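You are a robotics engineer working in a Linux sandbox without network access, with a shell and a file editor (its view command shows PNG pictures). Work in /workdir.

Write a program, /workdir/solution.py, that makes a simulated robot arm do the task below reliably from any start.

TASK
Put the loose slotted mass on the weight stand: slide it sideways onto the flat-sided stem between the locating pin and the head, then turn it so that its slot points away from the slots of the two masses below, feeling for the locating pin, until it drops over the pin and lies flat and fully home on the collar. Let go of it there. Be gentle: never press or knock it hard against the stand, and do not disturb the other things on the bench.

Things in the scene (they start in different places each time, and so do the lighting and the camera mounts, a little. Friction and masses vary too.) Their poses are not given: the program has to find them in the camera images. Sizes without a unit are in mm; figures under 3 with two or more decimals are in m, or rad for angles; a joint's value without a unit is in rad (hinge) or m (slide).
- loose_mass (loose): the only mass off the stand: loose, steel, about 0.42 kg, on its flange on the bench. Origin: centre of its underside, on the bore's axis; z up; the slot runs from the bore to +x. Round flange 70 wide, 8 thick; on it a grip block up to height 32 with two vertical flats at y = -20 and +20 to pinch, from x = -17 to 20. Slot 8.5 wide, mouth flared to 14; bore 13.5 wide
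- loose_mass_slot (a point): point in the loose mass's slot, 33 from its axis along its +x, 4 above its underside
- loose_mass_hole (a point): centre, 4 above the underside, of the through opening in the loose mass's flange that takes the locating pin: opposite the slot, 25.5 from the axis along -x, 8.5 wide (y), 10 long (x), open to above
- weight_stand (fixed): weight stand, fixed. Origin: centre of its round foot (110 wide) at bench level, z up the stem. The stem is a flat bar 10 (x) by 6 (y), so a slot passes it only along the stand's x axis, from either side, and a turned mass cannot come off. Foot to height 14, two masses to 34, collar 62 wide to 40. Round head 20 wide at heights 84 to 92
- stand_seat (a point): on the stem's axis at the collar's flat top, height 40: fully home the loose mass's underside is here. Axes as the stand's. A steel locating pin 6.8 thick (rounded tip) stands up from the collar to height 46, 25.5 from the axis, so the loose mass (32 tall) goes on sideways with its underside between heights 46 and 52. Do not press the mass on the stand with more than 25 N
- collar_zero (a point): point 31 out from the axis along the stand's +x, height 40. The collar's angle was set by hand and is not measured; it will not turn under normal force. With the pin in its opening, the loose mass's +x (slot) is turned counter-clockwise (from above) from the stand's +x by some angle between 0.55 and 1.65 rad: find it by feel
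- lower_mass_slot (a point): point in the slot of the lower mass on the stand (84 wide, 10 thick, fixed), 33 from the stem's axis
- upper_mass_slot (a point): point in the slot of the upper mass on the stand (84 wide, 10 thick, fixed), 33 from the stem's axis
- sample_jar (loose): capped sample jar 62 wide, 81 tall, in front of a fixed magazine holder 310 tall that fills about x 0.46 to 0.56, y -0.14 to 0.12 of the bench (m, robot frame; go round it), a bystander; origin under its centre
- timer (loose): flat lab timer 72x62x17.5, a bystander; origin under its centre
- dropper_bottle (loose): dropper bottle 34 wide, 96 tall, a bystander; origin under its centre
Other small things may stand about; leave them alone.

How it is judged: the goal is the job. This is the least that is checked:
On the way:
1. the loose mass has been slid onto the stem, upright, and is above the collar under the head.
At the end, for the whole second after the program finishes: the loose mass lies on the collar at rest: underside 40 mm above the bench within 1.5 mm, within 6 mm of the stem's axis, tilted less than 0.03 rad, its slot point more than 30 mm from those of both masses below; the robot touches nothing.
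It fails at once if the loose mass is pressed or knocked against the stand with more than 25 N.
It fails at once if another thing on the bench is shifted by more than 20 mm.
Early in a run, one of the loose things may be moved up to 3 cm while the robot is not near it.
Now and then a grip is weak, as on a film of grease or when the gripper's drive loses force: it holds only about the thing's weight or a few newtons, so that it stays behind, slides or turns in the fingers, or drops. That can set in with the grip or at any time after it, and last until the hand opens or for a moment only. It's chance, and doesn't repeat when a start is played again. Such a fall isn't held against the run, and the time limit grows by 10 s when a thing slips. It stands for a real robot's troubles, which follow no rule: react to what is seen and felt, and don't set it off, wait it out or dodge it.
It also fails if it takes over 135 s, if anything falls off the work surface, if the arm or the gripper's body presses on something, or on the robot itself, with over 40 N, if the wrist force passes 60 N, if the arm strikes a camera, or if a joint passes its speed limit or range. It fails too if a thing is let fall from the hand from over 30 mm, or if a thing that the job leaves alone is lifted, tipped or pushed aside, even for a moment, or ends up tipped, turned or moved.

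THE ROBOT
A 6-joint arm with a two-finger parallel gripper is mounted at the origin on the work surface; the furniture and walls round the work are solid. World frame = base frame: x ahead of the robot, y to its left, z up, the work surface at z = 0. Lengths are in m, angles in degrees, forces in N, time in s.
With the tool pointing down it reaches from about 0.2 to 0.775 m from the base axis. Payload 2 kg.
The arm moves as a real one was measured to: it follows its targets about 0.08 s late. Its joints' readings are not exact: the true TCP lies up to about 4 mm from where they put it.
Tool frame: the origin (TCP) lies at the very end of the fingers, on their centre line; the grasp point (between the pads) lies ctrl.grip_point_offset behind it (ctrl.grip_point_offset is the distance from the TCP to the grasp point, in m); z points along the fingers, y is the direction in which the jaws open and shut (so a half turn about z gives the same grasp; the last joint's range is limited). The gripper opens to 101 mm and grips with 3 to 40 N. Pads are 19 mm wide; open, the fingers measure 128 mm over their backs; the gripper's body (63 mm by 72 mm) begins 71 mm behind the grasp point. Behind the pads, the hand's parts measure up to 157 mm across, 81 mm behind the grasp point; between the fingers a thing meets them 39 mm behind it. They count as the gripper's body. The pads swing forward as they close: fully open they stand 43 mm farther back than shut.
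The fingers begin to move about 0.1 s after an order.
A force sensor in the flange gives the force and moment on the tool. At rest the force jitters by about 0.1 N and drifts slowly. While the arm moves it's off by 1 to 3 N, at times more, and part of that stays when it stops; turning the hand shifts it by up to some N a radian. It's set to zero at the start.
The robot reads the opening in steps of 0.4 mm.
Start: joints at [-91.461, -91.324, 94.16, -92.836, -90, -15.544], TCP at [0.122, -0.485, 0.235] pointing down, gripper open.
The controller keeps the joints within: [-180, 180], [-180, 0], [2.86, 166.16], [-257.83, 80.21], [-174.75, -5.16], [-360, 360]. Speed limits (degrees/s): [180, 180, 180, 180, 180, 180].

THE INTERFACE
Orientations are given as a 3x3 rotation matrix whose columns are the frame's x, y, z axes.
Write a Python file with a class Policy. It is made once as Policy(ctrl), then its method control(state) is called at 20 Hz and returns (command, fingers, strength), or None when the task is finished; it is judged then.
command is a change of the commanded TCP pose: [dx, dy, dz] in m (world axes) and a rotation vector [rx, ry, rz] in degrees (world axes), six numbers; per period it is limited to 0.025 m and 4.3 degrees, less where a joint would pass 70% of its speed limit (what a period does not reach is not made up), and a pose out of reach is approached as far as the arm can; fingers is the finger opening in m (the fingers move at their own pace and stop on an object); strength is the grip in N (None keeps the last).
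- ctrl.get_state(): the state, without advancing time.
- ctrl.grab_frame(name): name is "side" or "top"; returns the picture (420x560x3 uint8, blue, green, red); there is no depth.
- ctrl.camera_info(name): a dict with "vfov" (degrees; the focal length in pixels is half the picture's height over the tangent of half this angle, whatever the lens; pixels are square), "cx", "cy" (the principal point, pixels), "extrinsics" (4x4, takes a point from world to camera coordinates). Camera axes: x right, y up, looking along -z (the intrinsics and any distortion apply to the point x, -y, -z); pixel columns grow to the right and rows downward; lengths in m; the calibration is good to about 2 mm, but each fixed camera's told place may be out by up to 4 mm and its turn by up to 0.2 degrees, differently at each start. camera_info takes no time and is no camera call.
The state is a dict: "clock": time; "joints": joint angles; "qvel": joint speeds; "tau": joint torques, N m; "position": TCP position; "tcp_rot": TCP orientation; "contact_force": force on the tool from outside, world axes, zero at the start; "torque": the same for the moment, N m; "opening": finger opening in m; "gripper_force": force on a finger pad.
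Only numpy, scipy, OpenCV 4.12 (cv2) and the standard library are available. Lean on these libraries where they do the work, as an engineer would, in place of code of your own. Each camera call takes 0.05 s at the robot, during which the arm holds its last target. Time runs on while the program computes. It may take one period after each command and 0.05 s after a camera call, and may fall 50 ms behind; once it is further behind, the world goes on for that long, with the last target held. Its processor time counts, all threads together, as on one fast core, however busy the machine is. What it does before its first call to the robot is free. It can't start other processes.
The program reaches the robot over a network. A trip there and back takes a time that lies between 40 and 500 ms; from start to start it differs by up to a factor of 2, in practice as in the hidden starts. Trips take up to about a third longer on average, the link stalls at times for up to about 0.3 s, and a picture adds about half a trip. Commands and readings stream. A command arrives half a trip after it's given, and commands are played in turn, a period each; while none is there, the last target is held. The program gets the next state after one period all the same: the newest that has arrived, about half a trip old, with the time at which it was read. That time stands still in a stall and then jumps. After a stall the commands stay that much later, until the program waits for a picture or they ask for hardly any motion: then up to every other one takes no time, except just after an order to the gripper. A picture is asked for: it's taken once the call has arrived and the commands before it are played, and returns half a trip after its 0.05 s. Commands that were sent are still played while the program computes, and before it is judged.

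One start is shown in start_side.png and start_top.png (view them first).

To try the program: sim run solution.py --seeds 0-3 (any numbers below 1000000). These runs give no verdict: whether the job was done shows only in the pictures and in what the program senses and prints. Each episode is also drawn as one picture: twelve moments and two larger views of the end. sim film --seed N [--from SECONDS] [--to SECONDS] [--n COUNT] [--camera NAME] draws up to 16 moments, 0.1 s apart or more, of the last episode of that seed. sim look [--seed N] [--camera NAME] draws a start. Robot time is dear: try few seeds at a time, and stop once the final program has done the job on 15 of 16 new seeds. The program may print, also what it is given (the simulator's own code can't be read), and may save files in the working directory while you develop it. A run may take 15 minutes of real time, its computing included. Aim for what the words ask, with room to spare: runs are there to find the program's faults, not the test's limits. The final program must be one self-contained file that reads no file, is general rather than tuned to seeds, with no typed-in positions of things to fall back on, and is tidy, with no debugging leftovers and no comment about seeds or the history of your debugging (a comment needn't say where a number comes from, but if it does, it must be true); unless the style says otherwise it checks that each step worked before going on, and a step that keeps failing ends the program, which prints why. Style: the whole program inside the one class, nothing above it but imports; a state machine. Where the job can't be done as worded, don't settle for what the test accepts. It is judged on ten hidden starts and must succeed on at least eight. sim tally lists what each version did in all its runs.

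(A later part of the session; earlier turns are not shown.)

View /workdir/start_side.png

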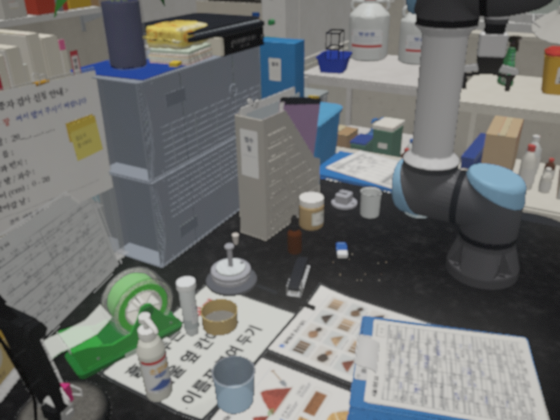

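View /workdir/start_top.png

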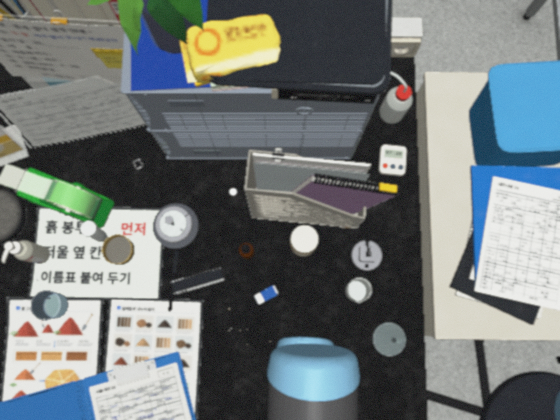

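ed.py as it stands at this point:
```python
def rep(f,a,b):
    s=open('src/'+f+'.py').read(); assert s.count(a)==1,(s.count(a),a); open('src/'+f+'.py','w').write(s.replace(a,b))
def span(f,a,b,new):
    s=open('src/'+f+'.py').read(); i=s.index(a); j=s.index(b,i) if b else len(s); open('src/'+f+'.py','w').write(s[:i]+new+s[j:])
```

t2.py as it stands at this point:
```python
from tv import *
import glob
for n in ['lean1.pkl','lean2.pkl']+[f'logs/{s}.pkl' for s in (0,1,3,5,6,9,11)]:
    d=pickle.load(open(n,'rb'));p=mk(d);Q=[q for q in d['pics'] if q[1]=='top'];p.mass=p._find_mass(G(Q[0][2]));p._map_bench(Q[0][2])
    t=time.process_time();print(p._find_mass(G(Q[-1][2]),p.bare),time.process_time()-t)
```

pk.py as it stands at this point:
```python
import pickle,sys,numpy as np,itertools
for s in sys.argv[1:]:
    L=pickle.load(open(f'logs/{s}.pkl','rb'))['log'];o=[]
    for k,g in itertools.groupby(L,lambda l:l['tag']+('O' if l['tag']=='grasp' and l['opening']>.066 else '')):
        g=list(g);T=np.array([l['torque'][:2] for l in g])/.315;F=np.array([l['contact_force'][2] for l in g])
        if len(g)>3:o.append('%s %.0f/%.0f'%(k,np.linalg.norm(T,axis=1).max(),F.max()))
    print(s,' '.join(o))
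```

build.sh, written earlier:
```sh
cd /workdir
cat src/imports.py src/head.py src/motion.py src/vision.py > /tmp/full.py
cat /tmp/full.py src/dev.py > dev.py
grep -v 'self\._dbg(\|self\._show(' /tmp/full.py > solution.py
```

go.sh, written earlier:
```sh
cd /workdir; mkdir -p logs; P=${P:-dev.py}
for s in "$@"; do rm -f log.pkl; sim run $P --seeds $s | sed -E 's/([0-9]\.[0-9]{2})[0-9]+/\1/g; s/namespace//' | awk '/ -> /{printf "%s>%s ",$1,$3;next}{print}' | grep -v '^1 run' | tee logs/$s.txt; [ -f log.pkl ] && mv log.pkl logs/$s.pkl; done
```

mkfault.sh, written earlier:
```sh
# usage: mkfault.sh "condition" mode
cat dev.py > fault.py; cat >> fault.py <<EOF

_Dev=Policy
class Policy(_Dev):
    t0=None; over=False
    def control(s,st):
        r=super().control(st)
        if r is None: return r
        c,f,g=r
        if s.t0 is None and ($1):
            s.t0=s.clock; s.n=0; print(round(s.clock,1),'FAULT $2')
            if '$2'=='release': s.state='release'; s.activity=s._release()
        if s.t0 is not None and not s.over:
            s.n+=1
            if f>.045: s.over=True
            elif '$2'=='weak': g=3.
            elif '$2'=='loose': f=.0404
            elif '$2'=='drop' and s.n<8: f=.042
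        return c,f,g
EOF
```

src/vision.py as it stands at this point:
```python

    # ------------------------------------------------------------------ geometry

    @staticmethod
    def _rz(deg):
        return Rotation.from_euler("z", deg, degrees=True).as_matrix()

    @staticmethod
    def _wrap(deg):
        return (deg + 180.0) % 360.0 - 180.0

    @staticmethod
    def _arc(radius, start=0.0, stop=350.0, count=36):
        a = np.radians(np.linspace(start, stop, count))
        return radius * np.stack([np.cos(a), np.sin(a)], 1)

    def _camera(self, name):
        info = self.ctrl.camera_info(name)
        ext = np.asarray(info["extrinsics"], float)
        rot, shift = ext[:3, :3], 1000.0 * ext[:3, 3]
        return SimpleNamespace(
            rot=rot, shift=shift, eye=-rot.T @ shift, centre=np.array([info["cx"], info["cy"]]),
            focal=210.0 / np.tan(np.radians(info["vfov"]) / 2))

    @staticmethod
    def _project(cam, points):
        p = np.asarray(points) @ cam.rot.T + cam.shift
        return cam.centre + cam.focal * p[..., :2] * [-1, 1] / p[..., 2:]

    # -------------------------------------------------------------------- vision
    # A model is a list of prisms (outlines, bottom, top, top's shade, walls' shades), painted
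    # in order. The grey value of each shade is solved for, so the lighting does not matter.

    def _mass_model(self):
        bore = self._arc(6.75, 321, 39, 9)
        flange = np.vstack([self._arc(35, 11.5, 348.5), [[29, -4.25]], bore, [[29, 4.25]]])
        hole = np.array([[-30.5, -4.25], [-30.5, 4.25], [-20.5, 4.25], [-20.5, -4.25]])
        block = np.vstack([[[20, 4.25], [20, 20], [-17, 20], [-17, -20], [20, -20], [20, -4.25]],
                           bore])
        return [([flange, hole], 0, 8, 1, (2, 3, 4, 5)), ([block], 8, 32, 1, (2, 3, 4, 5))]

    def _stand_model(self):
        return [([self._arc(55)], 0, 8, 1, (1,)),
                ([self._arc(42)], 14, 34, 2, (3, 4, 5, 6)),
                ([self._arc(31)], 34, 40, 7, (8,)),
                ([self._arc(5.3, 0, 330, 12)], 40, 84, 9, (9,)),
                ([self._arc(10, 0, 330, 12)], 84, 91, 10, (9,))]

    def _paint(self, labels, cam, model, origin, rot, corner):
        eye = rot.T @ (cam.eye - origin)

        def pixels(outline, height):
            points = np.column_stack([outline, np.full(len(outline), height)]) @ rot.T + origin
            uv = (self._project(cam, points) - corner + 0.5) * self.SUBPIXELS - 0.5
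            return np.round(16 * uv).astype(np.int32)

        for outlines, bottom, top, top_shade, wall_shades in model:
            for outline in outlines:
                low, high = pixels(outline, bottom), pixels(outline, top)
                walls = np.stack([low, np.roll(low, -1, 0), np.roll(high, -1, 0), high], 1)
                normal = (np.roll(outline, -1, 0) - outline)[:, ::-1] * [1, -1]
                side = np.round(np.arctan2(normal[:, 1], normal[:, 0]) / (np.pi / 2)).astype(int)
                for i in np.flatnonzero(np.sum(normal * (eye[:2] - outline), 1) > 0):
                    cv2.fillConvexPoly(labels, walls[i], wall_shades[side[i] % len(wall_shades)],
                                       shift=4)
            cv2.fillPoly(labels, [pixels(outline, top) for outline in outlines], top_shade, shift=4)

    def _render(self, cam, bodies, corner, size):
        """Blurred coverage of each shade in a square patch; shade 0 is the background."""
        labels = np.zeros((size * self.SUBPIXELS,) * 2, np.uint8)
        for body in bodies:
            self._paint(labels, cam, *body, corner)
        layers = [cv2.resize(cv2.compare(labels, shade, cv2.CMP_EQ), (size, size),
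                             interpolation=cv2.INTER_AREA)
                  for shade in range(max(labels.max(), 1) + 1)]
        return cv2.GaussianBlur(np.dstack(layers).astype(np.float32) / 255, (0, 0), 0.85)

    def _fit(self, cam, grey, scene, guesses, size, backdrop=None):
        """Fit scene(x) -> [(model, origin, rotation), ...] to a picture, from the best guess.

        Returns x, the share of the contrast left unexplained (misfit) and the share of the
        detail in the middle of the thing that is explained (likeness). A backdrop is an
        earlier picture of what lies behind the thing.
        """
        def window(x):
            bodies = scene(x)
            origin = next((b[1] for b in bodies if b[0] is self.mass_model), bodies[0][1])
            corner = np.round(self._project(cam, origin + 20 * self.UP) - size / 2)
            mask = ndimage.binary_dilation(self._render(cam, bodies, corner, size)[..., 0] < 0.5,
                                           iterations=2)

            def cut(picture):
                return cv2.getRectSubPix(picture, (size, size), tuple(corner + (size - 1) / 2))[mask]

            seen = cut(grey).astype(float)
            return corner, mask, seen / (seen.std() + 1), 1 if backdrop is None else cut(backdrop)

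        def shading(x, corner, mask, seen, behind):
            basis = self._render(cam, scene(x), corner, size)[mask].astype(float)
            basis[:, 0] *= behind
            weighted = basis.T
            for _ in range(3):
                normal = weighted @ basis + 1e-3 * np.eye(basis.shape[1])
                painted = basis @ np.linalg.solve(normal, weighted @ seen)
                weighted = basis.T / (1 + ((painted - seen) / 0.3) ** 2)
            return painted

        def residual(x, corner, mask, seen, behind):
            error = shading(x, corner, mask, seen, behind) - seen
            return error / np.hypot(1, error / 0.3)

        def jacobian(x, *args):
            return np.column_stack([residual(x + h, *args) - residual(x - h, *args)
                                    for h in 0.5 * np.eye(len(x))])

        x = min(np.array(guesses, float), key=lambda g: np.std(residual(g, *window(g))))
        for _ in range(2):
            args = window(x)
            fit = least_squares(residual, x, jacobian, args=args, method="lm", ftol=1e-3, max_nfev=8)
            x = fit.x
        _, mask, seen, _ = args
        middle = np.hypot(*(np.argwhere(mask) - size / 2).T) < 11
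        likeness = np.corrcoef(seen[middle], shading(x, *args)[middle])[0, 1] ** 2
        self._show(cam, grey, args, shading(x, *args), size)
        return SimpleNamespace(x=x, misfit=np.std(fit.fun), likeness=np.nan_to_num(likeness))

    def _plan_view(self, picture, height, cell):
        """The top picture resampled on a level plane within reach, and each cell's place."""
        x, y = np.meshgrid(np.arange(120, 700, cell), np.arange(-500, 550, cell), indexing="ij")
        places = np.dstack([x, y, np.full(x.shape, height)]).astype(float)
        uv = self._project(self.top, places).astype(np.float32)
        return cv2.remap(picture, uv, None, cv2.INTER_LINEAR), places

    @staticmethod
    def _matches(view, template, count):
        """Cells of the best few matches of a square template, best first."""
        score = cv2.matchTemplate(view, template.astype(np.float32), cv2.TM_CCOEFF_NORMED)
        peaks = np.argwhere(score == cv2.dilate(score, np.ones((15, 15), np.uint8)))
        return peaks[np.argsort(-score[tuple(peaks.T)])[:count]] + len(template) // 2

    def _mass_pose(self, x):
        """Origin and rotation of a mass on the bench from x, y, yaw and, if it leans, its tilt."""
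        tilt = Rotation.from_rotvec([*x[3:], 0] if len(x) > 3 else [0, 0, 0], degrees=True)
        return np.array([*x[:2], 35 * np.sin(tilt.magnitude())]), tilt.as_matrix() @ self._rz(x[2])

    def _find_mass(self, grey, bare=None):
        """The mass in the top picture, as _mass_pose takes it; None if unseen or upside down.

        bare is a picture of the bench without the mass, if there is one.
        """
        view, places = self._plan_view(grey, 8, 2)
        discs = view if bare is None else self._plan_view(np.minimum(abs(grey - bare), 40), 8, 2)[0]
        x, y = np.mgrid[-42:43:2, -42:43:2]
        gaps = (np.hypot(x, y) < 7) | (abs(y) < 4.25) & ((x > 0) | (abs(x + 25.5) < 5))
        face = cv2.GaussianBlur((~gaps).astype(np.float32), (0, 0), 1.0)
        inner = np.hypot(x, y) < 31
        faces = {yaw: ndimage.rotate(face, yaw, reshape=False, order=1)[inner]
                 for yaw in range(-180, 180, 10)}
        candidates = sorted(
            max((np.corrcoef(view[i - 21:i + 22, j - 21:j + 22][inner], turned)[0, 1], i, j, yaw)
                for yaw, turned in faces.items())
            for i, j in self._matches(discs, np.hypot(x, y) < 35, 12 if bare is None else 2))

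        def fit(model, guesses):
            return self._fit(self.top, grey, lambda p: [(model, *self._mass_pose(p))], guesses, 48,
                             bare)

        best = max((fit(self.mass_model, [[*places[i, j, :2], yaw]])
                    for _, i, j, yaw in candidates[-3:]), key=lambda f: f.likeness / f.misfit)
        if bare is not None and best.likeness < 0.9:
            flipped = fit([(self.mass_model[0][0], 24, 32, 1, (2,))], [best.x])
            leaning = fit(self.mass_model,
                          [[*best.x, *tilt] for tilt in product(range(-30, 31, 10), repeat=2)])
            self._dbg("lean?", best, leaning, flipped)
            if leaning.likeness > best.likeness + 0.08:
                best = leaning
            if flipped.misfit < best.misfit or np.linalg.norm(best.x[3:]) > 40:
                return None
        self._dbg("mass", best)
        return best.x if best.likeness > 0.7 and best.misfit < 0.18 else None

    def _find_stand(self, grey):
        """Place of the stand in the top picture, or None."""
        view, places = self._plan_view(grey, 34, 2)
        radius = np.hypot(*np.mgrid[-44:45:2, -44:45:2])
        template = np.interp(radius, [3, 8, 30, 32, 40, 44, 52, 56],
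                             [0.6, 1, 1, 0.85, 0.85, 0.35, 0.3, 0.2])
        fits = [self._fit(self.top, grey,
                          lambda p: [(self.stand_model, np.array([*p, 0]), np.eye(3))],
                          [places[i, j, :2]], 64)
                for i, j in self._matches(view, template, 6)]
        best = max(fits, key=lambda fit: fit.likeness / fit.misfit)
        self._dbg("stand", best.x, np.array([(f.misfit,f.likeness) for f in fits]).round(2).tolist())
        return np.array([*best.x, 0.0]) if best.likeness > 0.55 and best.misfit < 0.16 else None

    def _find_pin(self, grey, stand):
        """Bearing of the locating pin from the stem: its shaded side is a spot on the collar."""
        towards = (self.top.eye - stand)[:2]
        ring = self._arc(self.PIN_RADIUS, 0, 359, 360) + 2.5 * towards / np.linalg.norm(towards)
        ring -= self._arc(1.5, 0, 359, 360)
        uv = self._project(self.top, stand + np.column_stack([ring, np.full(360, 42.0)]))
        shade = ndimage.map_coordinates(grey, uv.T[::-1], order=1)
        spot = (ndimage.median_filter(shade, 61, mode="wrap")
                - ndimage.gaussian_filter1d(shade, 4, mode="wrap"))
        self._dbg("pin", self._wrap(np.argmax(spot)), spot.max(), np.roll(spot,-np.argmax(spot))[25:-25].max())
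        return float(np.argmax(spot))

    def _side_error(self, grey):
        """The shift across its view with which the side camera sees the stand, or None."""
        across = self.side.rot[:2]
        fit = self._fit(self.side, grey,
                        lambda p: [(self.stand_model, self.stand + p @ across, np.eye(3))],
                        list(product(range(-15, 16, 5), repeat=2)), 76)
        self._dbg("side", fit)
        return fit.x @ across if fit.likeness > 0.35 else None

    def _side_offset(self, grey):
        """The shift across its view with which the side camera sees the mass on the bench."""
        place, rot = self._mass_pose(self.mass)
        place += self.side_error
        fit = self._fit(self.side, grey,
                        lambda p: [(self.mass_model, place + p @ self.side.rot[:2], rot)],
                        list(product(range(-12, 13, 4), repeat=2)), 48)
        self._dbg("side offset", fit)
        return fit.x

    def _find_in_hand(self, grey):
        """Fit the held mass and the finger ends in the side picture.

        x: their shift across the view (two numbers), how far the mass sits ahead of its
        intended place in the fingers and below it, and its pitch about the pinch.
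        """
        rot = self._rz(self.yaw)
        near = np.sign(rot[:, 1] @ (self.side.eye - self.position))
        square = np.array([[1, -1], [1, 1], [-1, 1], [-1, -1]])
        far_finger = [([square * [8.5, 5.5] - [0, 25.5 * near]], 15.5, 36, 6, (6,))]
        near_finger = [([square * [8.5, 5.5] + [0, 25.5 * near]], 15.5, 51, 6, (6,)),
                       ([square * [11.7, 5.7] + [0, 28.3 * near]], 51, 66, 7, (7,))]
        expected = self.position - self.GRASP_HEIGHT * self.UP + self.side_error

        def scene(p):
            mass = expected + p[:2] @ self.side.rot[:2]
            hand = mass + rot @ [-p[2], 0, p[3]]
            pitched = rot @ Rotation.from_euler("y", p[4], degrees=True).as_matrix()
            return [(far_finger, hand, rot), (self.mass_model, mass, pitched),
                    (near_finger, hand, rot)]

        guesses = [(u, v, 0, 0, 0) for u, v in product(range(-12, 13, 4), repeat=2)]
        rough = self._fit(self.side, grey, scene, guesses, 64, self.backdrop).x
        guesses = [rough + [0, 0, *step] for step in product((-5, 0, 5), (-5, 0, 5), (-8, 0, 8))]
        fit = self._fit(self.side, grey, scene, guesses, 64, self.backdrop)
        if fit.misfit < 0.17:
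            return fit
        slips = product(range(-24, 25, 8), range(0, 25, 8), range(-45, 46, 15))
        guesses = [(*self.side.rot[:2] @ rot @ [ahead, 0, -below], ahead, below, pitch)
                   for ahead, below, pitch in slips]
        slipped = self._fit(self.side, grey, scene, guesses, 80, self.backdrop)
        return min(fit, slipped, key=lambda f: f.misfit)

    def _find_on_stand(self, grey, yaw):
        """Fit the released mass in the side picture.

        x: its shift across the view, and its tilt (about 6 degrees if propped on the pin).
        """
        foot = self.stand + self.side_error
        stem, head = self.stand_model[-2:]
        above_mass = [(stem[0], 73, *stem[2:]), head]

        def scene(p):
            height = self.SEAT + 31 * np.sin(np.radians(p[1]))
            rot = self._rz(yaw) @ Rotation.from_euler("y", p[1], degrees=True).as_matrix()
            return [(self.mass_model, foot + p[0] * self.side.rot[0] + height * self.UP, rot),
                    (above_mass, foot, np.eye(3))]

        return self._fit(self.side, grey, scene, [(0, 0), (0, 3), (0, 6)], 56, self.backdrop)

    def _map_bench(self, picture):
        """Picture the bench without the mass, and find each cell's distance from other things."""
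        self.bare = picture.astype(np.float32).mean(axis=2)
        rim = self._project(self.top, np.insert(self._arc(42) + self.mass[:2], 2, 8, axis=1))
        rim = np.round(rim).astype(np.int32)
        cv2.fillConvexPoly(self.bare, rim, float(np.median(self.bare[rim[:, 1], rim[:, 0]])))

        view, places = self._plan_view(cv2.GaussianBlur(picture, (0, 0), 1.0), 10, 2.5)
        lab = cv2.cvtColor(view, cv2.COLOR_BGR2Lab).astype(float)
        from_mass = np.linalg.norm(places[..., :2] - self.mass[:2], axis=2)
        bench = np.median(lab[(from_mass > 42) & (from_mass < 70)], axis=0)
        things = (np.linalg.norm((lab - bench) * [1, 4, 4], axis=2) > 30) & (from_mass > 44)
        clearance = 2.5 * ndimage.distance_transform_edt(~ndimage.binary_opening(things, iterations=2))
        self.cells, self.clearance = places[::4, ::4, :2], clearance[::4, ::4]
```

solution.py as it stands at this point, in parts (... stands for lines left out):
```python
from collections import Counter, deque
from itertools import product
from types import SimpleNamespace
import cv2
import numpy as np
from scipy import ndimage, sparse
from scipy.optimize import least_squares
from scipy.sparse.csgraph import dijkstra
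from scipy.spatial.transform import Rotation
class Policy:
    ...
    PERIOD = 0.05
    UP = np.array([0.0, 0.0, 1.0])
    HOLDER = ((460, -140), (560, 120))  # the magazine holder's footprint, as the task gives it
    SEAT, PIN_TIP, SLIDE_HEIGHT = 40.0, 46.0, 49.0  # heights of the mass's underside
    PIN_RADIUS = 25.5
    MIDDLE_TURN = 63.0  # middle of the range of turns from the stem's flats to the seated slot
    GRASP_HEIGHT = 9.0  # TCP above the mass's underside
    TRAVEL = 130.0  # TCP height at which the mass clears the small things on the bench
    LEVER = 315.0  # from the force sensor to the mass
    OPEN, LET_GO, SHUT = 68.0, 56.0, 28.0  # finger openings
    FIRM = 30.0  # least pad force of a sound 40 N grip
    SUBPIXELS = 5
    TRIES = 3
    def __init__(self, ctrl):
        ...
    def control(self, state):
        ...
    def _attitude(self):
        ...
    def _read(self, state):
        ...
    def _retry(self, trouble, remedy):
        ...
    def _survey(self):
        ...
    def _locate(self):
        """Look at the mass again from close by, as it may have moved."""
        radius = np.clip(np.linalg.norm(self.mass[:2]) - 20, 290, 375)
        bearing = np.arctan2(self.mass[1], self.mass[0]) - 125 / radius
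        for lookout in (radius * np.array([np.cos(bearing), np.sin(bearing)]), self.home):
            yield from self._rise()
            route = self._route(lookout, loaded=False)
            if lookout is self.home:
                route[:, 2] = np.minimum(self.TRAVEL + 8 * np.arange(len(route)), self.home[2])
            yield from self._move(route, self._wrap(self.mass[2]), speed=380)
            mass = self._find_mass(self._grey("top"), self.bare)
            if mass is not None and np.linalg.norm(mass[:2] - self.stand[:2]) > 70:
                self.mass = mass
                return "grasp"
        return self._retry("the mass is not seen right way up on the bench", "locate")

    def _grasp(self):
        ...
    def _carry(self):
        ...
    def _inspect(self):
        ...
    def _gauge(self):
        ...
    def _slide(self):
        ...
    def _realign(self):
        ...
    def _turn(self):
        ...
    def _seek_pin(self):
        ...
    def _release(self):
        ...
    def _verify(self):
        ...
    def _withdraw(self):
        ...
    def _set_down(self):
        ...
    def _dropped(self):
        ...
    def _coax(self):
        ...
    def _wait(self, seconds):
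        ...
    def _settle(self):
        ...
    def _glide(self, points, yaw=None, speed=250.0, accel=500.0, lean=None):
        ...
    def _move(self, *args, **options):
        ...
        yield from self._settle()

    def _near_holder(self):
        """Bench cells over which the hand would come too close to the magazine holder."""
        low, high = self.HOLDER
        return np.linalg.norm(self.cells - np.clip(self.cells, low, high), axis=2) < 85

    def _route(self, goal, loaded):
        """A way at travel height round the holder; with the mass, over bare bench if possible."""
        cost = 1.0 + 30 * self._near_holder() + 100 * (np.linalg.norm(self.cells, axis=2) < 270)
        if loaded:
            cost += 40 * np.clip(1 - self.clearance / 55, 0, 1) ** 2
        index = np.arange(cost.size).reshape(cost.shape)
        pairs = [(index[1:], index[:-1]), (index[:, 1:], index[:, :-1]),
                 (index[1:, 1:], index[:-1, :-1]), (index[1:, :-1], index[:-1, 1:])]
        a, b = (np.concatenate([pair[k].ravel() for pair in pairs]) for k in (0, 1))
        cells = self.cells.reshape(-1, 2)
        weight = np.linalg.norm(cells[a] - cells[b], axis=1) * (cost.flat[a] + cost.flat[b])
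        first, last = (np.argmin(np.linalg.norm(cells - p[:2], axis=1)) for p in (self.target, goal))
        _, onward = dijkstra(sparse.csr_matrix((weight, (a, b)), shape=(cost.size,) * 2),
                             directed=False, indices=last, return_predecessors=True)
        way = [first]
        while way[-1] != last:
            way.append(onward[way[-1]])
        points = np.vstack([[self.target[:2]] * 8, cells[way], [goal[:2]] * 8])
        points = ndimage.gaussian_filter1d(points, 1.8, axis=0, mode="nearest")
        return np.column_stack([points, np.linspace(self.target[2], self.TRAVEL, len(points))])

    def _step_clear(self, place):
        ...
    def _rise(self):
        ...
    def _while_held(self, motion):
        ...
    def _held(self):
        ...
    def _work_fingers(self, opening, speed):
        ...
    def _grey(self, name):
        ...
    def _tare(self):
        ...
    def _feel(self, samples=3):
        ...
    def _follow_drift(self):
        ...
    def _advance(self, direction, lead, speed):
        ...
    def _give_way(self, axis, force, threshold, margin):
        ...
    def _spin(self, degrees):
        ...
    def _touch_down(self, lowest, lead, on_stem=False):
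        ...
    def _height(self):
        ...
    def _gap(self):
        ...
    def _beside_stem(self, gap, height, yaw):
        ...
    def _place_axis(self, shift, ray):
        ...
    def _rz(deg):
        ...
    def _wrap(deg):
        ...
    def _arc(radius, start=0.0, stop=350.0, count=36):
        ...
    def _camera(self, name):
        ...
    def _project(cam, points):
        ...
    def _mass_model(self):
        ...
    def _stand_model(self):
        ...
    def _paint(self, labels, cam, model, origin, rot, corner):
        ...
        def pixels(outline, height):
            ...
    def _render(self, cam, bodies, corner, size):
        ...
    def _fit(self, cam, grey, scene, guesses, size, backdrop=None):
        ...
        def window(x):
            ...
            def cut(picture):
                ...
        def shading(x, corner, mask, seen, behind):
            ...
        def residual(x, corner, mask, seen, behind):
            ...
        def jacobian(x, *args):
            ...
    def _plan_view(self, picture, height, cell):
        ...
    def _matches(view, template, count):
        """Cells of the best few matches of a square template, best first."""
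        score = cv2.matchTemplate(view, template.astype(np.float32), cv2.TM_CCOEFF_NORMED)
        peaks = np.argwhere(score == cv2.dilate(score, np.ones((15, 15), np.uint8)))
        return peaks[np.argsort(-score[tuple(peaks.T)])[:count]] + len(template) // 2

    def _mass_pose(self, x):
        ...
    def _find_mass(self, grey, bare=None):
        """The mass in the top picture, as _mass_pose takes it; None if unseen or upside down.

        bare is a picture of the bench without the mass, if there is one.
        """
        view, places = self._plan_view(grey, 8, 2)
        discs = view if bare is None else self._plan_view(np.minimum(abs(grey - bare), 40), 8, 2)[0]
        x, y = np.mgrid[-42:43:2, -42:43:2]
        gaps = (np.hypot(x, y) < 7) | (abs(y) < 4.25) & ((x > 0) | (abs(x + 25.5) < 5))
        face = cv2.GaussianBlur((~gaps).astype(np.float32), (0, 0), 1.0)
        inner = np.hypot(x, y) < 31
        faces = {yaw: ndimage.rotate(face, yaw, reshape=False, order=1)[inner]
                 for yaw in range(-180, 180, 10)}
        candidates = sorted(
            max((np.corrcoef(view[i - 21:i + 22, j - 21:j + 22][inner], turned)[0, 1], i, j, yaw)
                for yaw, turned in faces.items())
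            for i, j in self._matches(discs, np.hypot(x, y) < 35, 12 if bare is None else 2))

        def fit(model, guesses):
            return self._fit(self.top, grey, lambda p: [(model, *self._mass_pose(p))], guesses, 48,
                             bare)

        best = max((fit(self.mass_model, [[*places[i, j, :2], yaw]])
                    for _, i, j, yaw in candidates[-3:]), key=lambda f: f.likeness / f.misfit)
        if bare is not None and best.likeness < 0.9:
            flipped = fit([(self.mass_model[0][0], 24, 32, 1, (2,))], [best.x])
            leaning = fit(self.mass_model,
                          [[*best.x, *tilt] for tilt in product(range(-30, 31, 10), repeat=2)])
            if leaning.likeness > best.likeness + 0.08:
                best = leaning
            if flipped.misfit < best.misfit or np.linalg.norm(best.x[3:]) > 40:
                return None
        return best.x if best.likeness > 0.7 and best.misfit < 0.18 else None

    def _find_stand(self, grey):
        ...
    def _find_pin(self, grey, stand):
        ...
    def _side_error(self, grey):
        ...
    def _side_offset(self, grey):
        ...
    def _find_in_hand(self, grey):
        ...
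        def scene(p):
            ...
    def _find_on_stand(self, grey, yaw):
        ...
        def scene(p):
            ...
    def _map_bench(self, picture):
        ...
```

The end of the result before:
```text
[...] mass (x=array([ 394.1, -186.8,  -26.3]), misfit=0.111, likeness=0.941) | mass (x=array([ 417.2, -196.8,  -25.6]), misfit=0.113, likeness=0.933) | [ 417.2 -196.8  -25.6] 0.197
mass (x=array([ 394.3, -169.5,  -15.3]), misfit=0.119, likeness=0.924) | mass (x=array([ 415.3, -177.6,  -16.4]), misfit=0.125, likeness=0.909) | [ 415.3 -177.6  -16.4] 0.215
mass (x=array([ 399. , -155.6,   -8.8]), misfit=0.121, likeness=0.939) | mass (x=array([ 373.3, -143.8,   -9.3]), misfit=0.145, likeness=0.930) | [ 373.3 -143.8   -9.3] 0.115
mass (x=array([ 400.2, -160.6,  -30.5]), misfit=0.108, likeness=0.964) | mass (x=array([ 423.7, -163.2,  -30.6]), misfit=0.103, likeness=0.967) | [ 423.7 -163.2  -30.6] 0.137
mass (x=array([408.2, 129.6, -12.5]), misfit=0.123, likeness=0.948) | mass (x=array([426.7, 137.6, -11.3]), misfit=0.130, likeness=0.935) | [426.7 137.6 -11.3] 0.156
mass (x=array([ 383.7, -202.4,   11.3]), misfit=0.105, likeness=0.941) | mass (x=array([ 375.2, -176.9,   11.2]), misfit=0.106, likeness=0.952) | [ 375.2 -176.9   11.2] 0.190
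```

```bash
cd /workdir; python3 - <<'E'
from ed import *
rep('vision','''        discs = view if bare is None else self._plan_view(np.minimum(abs(grey - bare), 40), 8, 2)[0]
''','''        discs, _ = self._plan_view(grey if bare is None else abs(grey - bare).clip(20, 45), 8, 2)
''')
rep('vision','12 if bare is None else 2','12 if bare is None else 3')
rep('vision','''fit(self.mass_model, [[*places[i, j, :2], yaw]])
''','''fit(self.mass_model, [[*places[i, j, :2], yaw + k] for k in range(0, 360, 20)])
''')
E
sh build.sh; OMP_NUM_THREADS=1 python3 t2.py | sed -E 's/([0-9]\.[0-9]{3})[0-9]+/\1/g;s/namespace//g' | cut -c70-
```

```text
) | lean? (x=array([345.1, 153.2, 120.7]), misfit=0.199, likeness=0.028) (x=array([345.5, 152.8, 119.4,  -2.5, -21. ]), misfit=0.194, likeness=0.011) (x=array([343.7, 152.8, 119.6]), misfit=0.204, likeness=0.013) | mass (x=array([345.1, 153.2, 120.7]), misfit=0.199, likeness=0.028) | None 0.629
 lean? (x=array([ 320.9, -251.9,  281.3]), misfit=0.148, likeness=0.504) (x=array([ 316.2, -241.7,  290.2,   24.7,  -14. ]), misfit=0.159, likeness=0.000) (x=array([ 318.7, -241.6,  280. ]), misfit=0.166, likeness=1.849e-05) | mass (x=array([ 320.9, -251.9,  281.3]), misfit=0.148, likeness=0.504) | None 0.767
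) | mass (x=array([ 390.7, -183.2,   24.1]), misfit=0.113, likeness=0.947) | [ 390.7 -183.2   24.1] 0.337
) | mass (x=array([ 417.2, -196.8,  -25.6]), misfit=0.113, likeness=0.933) | [ 417.2 -196.8  -25.6] 0.399
) | mass (x=array([ 415.3, -177.6,  -16.4]), misfit=0.125, likeness=0.909) | [ 415.3 -177.6  -16.4] 0.331
) | mass (x=array([ 373.3, -143.8,   -9.3]), misfit=0.145, likeness=0.930) | [ 373.3 -143.8   -9.3] 0.331
) | mass (x=array([ 423.7, -163.2,  -30.6]), misfit=0.103, likeness=0.967) | [ 423.7 -163.2  -30.6] 0.343
 mass (x=array([426.7, 137.6, -11.3]), misfit=0.130, likeness=0.935) | [426.7 137.6 -11.3] 0.371
) | mass (x=array([ 375.2, -176.9,   11.2]), misfit=0.106, likeness=0.952) | [ 375.2 -176.9   11.2] 0.350
```

```bash
cd /workdir; python3 - <<'E'
from ed import *
span('vision','        candidates = sorted(','        self._dbg("mass", best)','''        matches = self._matches(discs, np.hypot(x, y) < 35, 12 if bare is None else 3)
        candidates = sorted(
            max((np.corrcoef(view[i - 21:i + 22, j - 21:j + 22][inner], turned)[0, 1], i, j, yaw)
                for yaw, turned in faces.items())
            for i, j in matches)

        def fit(model, *guess_lists):
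            fits = [self._fit(self.top, grey, lambda p: [(model, *self._mass_pose(p))], guesses, 48,
                              bare) for guesses in guess_lists]
            return max(fits, key=lambda f: f.likeness / f.misfit)

        best = fit(self.mass_model, *([(*places[i, j, :2], yaw + k) for k in range(0, 360, 20)]
                                      for _, i, j, yaw in candidates[-3:]))
        if bare is not None and best.likeness < 0.87:
            place = best.x[:2] if best.likeness > 0.7 else places[tuple(matches[0])][:2]
            tilts = np.vstack([self._arc(12, 0, 300, 6), self._arc(26, 0, 324, 10)])
            leaning = fit(self.mass_model,
                          *([(*place, yaw + k, *tilt) for k in (0, 20, 40) for tilt in tilts]
                            for yaw in range(0, 360, 60)))
            flipped = fit([(self.mass_model[0][0], 24, 32, 1, (2,))],
                          [(*place, yaw) for yaw in range(0, 360, 20)])
            self._dbg("lean?", best, leaning, flipped)
            if leaning.likeness > best.likeness + 0.08:
                best = leaning
            if flipped.misfit < best.misfit or np.linalg.norm(best.x[3:]) > 40:
                return None
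''')
rep('vision','''        score = cv2.matchTemplate(view, template.astype(np.float32), cv2.TM_CCOEFF_NORMED)
''','''        template = template.astype(np.float32)
        contrast = cv2.matchTemplate(view, template, cv2.TM_CCOEFF) / (template.var() * template.size)
        score = cv2.matchTemplate(view, template, cv2.TM_CCOEFF_NORMED) * (contrast > 5)
''')
E
sh build.sh; OMP_NUM_THREADS=1 python3 t2.py | sed -E 's/([0-9]\.[0-9]{3})[0-9]+/\1/g;s/namespace//g' | cut -c70-
```

```text
) | lean? (x=array([345.1, 153.2, 120.7]), misfit=0.199, likeness=0.028) (x=array([343.7, 154.4,  -0.6,  26.6,   6.5]), misfit=0.115, likeness=0.899) (x=array([344., 152.,   0.]), misfit=0.203, likeness=0.074) | mass (x=array([343.7, 154.4,  -0.6,  26.6,   6.5]), misfit=0.115, likeness=0.899) | [343.7 154.4  -0.6  26.6   6.5] 1.604
 lean? (x=array([439.2, 333.7, 348.8]), misfit=0.144, likeness=0.178) (x=array([439.3, 332.4, 165.2,  -2.1, -10.7]), misfit=0.135, likeness=0.194) (x=array([435.7, 329.1, 169.3]), misfit=0.119, likeness=0.352) | None 1.533
) | mass (x=array([ 390.7, -183.2,   24.1]), misfit=0.113, likeness=0.947) | [ 390.7 -183.2   24.1] 0.336
) | mass (x=array([ 417.2, -196.8,  -25.6]), misfit=0.113, likeness=0.933) | [ 417.2 -196.8  -25.6] 0.390
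) | mass (x=array([ 415.3, -177.6,  -16.4]), misfit=0.125, likeness=0.909) | [ 415.3 -177.6  -16.4] 0.330
) | mass (x=array([ 373.3, -143.8,   -9.3]), misfit=0.145, likeness=0.930) | [ 373.3 -143.8   -9.3] 0.322
) | mass (x=array([ 423.7, -163.2,  -30.6]), misfit=0.103, likeness=0.967) | [ 423.7 -163.2  -30.6] 0.328
 mass (x=array([426.7, 137.6, -11.3]), misfit=0.130, likeness=0.935) | [426.7 137.6 -11.3] 0.371
) | mass (x=array([ 375.2, -176.9,   11.2]), misfit=0.106, likeness=0.952) | [ 375.2 -176.9   11.2] 0.355
```

```bash
cd /workdir; python3 - <<'E'
from ed import *
rep('head','and np.linalg.norm(mass[:2] - self.stand[:2]) > 70:','and self._room_to_grasp(mass):')
rep('head','is not seen right way up on the bench','is not seen lying so that it can be picked up')
rep('motion','''    def _route(''','''    def _room_to_grasp(self, mass):
        """Whether the mass is off the stand and the hand, leaning with it, clears the holder."""
        origin, rot = self._mass_pose(mass)
        hand = (origin + np.outer([100, 200, 300], rot[:, 2]))[:, :2]
        to_holder = np.linalg.norm(hand - np.clip(hand, *self.HOLDER), axis=1).min()
        return np.linalg.norm(origin - self.stand) > 70 and (len(mass) == 3 or to_holder > 45)

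    def _route(''')
E
sh build.sh; F=' 0.0 \|printed\|lean?'
sh mkfault.sh "s.state=='carry' and s.position[1]>0" drop; P=fault.py sh go.sh 7 | grep -v "$F"
sh mkfault.sh "s.state=='gauge' and s._height()<42" drop; P=fault.py sh go.sh 10 | grep -v "$F"
sh mkfault.sh "s.state=='slide' and s._gap()<14" loose; P=fault.py sh go.sh 8 | grep -v "$F"; python3 pk.py 7 10 8
```

```text
seed 7: ran (79.63 s, 17.3 s of it while the program computed)
  peaks (forces smoothed over 0.04 s; joint_speed as a share of its limit): {'wrist_N': 12.98, 'joint_speed': 0.44}
0.0>locate     6.2 mass (x=array([ 377.21, -187.67,   33.8 ]), misfit=0.11, likeness=0.95)
6.2>grasp     9.8 side offset (x=array([ 1.38, -0.38]), misfit=0.18, likeness=0.69)
14.4>carry 15.3>dropped     16.4 s: the mass slipped out of the fingers; next: locate.
16.4>locate     18.8 mass (x=array([ 376.3 , -185.99,   34.19]), misfit=0.11, likeness=0.95)
18.8>grasp     22.5 side offset (x=array([ 1.84, -0.19]), misfit=0.18, likeness=0.65)
26.9>carry     30.3 FAULT drop
31.3>dropped     32.5 s: the mass slipped out of the fingers; next: locate.
    40.7 s: the mass is not seen lying so that it can be picked up; next: locate.
    52.5 s: the mass is not seen lying so that it can be picked up; next: locate.
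    64.1 s: the mass is not seen lying so that it can be picked up; next: locate.
    Giving up at 75.6 s: the mass is not seen lying so that it can be picked up, 4 times.
75.6>end seed 7 drawn, picture: /workdir/pics/film_31_7.png
seed 10: ran (107.87 s, 6.67 s of it while the program computed)
  peaks (forces smoothed over 0.04 s; joint_speed as a share of its limit): {'wrist_N': 14.25, 'joint_speed': 0.28}
0.0>locate     6.1 mass (x=array([407.24, 101.59, -23.66]), misfit=0.10, likeness=0.96)
6.1>grasp     9.5 side offset (x=array([0.06, 0.3 ]), misfit=0.11, likeness=0.94)
13.7>carry 16.9>inspect     18.1 in hand (x=array([-0.94, -0.76,  2.62, -1.52,  0.15]), misfit=0.14, likeness=0.94)
18.1>gauge     23.1 FAULT drop
    23.7 s: the grip faltered; next: withdraw.
23.7>withdraw 24.3>inspect     25.4 in hand (x=array([ -3.86, -12.33,   6.52,  13.95, -50.97]), misfit=0.13, likeness=0.97)
    25.4 s: the mass does not sit true in the fingers; next: set_down.
25.4>set_down     25.4 spot [440. 270.] 53.92
38.4>locate     41.3 mass (x=array([455.88, 269.9 ,  -4.25]), misfit=0.11, likeness=0.94)
41.3>grasp     45.2 side offset (x=array([0.46, 0.09]), misfit=0.12, likeness=0.94)
49.4>carry 51.1>inspect     52.8 in hand (x=array([-0.52, -0.63,  2.13, -1.85,  0.05]), misfit=0.14, likeness=0.93)
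52.8>gauge     58.7 floor 9.99 axis [ 1.4  -0.05  0.  ]
59.1>slide     73.7 bore -3.12 [-1.81 -0.2   0.98] [ 1.33 -1.16  0.  ]
74.5>turn 79.3>seek_pin     82.3 tip 46.07
    102.3 sunk 41.36 -0.41 (array([-1.33,  0.58,  2.77]), 2.73)
102.3>release 105.7>verify     105.8 on stand (x=array([0.49, 0.05]), misfit=0.14, likeness=0.94)
    Done at 105.8 s: the mass lies flat on the collar.
105.8>end seed 10 drawn, picture: /workdir/pics/film_32_10.png
seed 8: ran (119.02 s, 20.18 s of it while the program computed)
  peaks (forces smoothed over 0.04 s; joint_speed as a share of its limit): {'wrist_N': 26.84, 'joint_speed': 0.44}
0.0>locate     5.9 mass (x=array([410.01, 118.32, -16.17]), misfit=0.11, likeness=0.96)
5.9>grasp     9.5 side offset (x=array([0.09, 0.6 ]), misfit=0.14, likeness=0.92)
13.8>carry 16.9>inspect     18.3 in hand (x=array([ 2.11,  1.02,  1.85, -1.63, -1.22]), misfit=0.14, likeness=0.92)
18.3>gauge     24.0 floor 10.49 axis [1.47 4.45 0.  ]
24.4>slide     35.6 FAULT loose
    39.0 s: the mass shifted in the fingers on the stem; next: withdraw.
39.0>withdraw 42.1>inspect     43.2 in hand (x=array([  8.92,   1.54,   1.21, -27.66,   7.32]), misfit=0.15, likeness=0.20)
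    43.2 s: the mass does not sit true in the fingers; next: set_down.
43.2>set_down     43.2 spot [390. 260.] 52.78
    71.9 mass (x=array([480.05, 335.08,  79.97]), misfit=0.17, likeness=0.36)
    78.2 mass (x=array([477.98, 335.64,   0.1 ,   4.11,   6.15]), misfit=0.15, likeness=0.56)
    78.2 s: the mass is not seen lying so that it can be picked up; next: locate.
    84.0 mass (x=array([480.27, 335.22,  80.39]), misfit=0.17, likeness=0.35)
    90.2 mass (x=array([478.2 , 333.97,  -0.87,  -3.83,   5.22]), misfit=0.15, likeness=0.72)
    90.2 s: the mass is not seen lying so that it can be picked up; next: locate.
    96.2 mass (x=array([480.26, 335.32,  79.53]), misfit=0.17, likeness=0.36)
    102.5 mass (x=array([477.78, 335.05,  82.34,   5.82,   8.01]), misfit=0.17, likeness=0.57)
    102.5 s: the mass is not seen lying so that it can be picked up; next: locate.
    108.5 mass (x=array([480.35, 335.1 ,  80.15]), misfit=0.17, likeness=0.36)
    115.0 mass (x=array([478.24, 335.67,  -0.06,   4.49,   5.51]), misfit=0.15, likeness=0.56)
    Giving up at 115.0 s: the mass is not seen lying so that it can be picked up, 4 times.
115.0>end seed 8 drawn, picture: /workdir/pics/film_33_8.png
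7 locate 1/2 graspO 1/2 grasp 4/14 carry 4/4 dropped 0/2 locate 1/2 graspO 1/2 grasp 7/16 carry 4/12 dropped 1/1 locate 3/3
10 locate 2/2 graspO 1/2 grasp 7/12 carry 7/11 inspect 1/-2 gauge 0/1 withdraw 2/7 inspect 0/-4 set_down 2/8 locate 1/2 graspO 1/2 grasp 7/10 carry 6/9 inspect 1/-2 gauge 3/1 slide 5/-0 turn 0/-3 seek_pin 2/1 release 2/1
8 locate 1/3 graspO 1/2 grasp 7/14 carry 5/11 inspect 1/-2 gauge 3/3 slide 6/0 withdraw 2/0 inspect 0/0 set_down 10/24 locate 3/2
```

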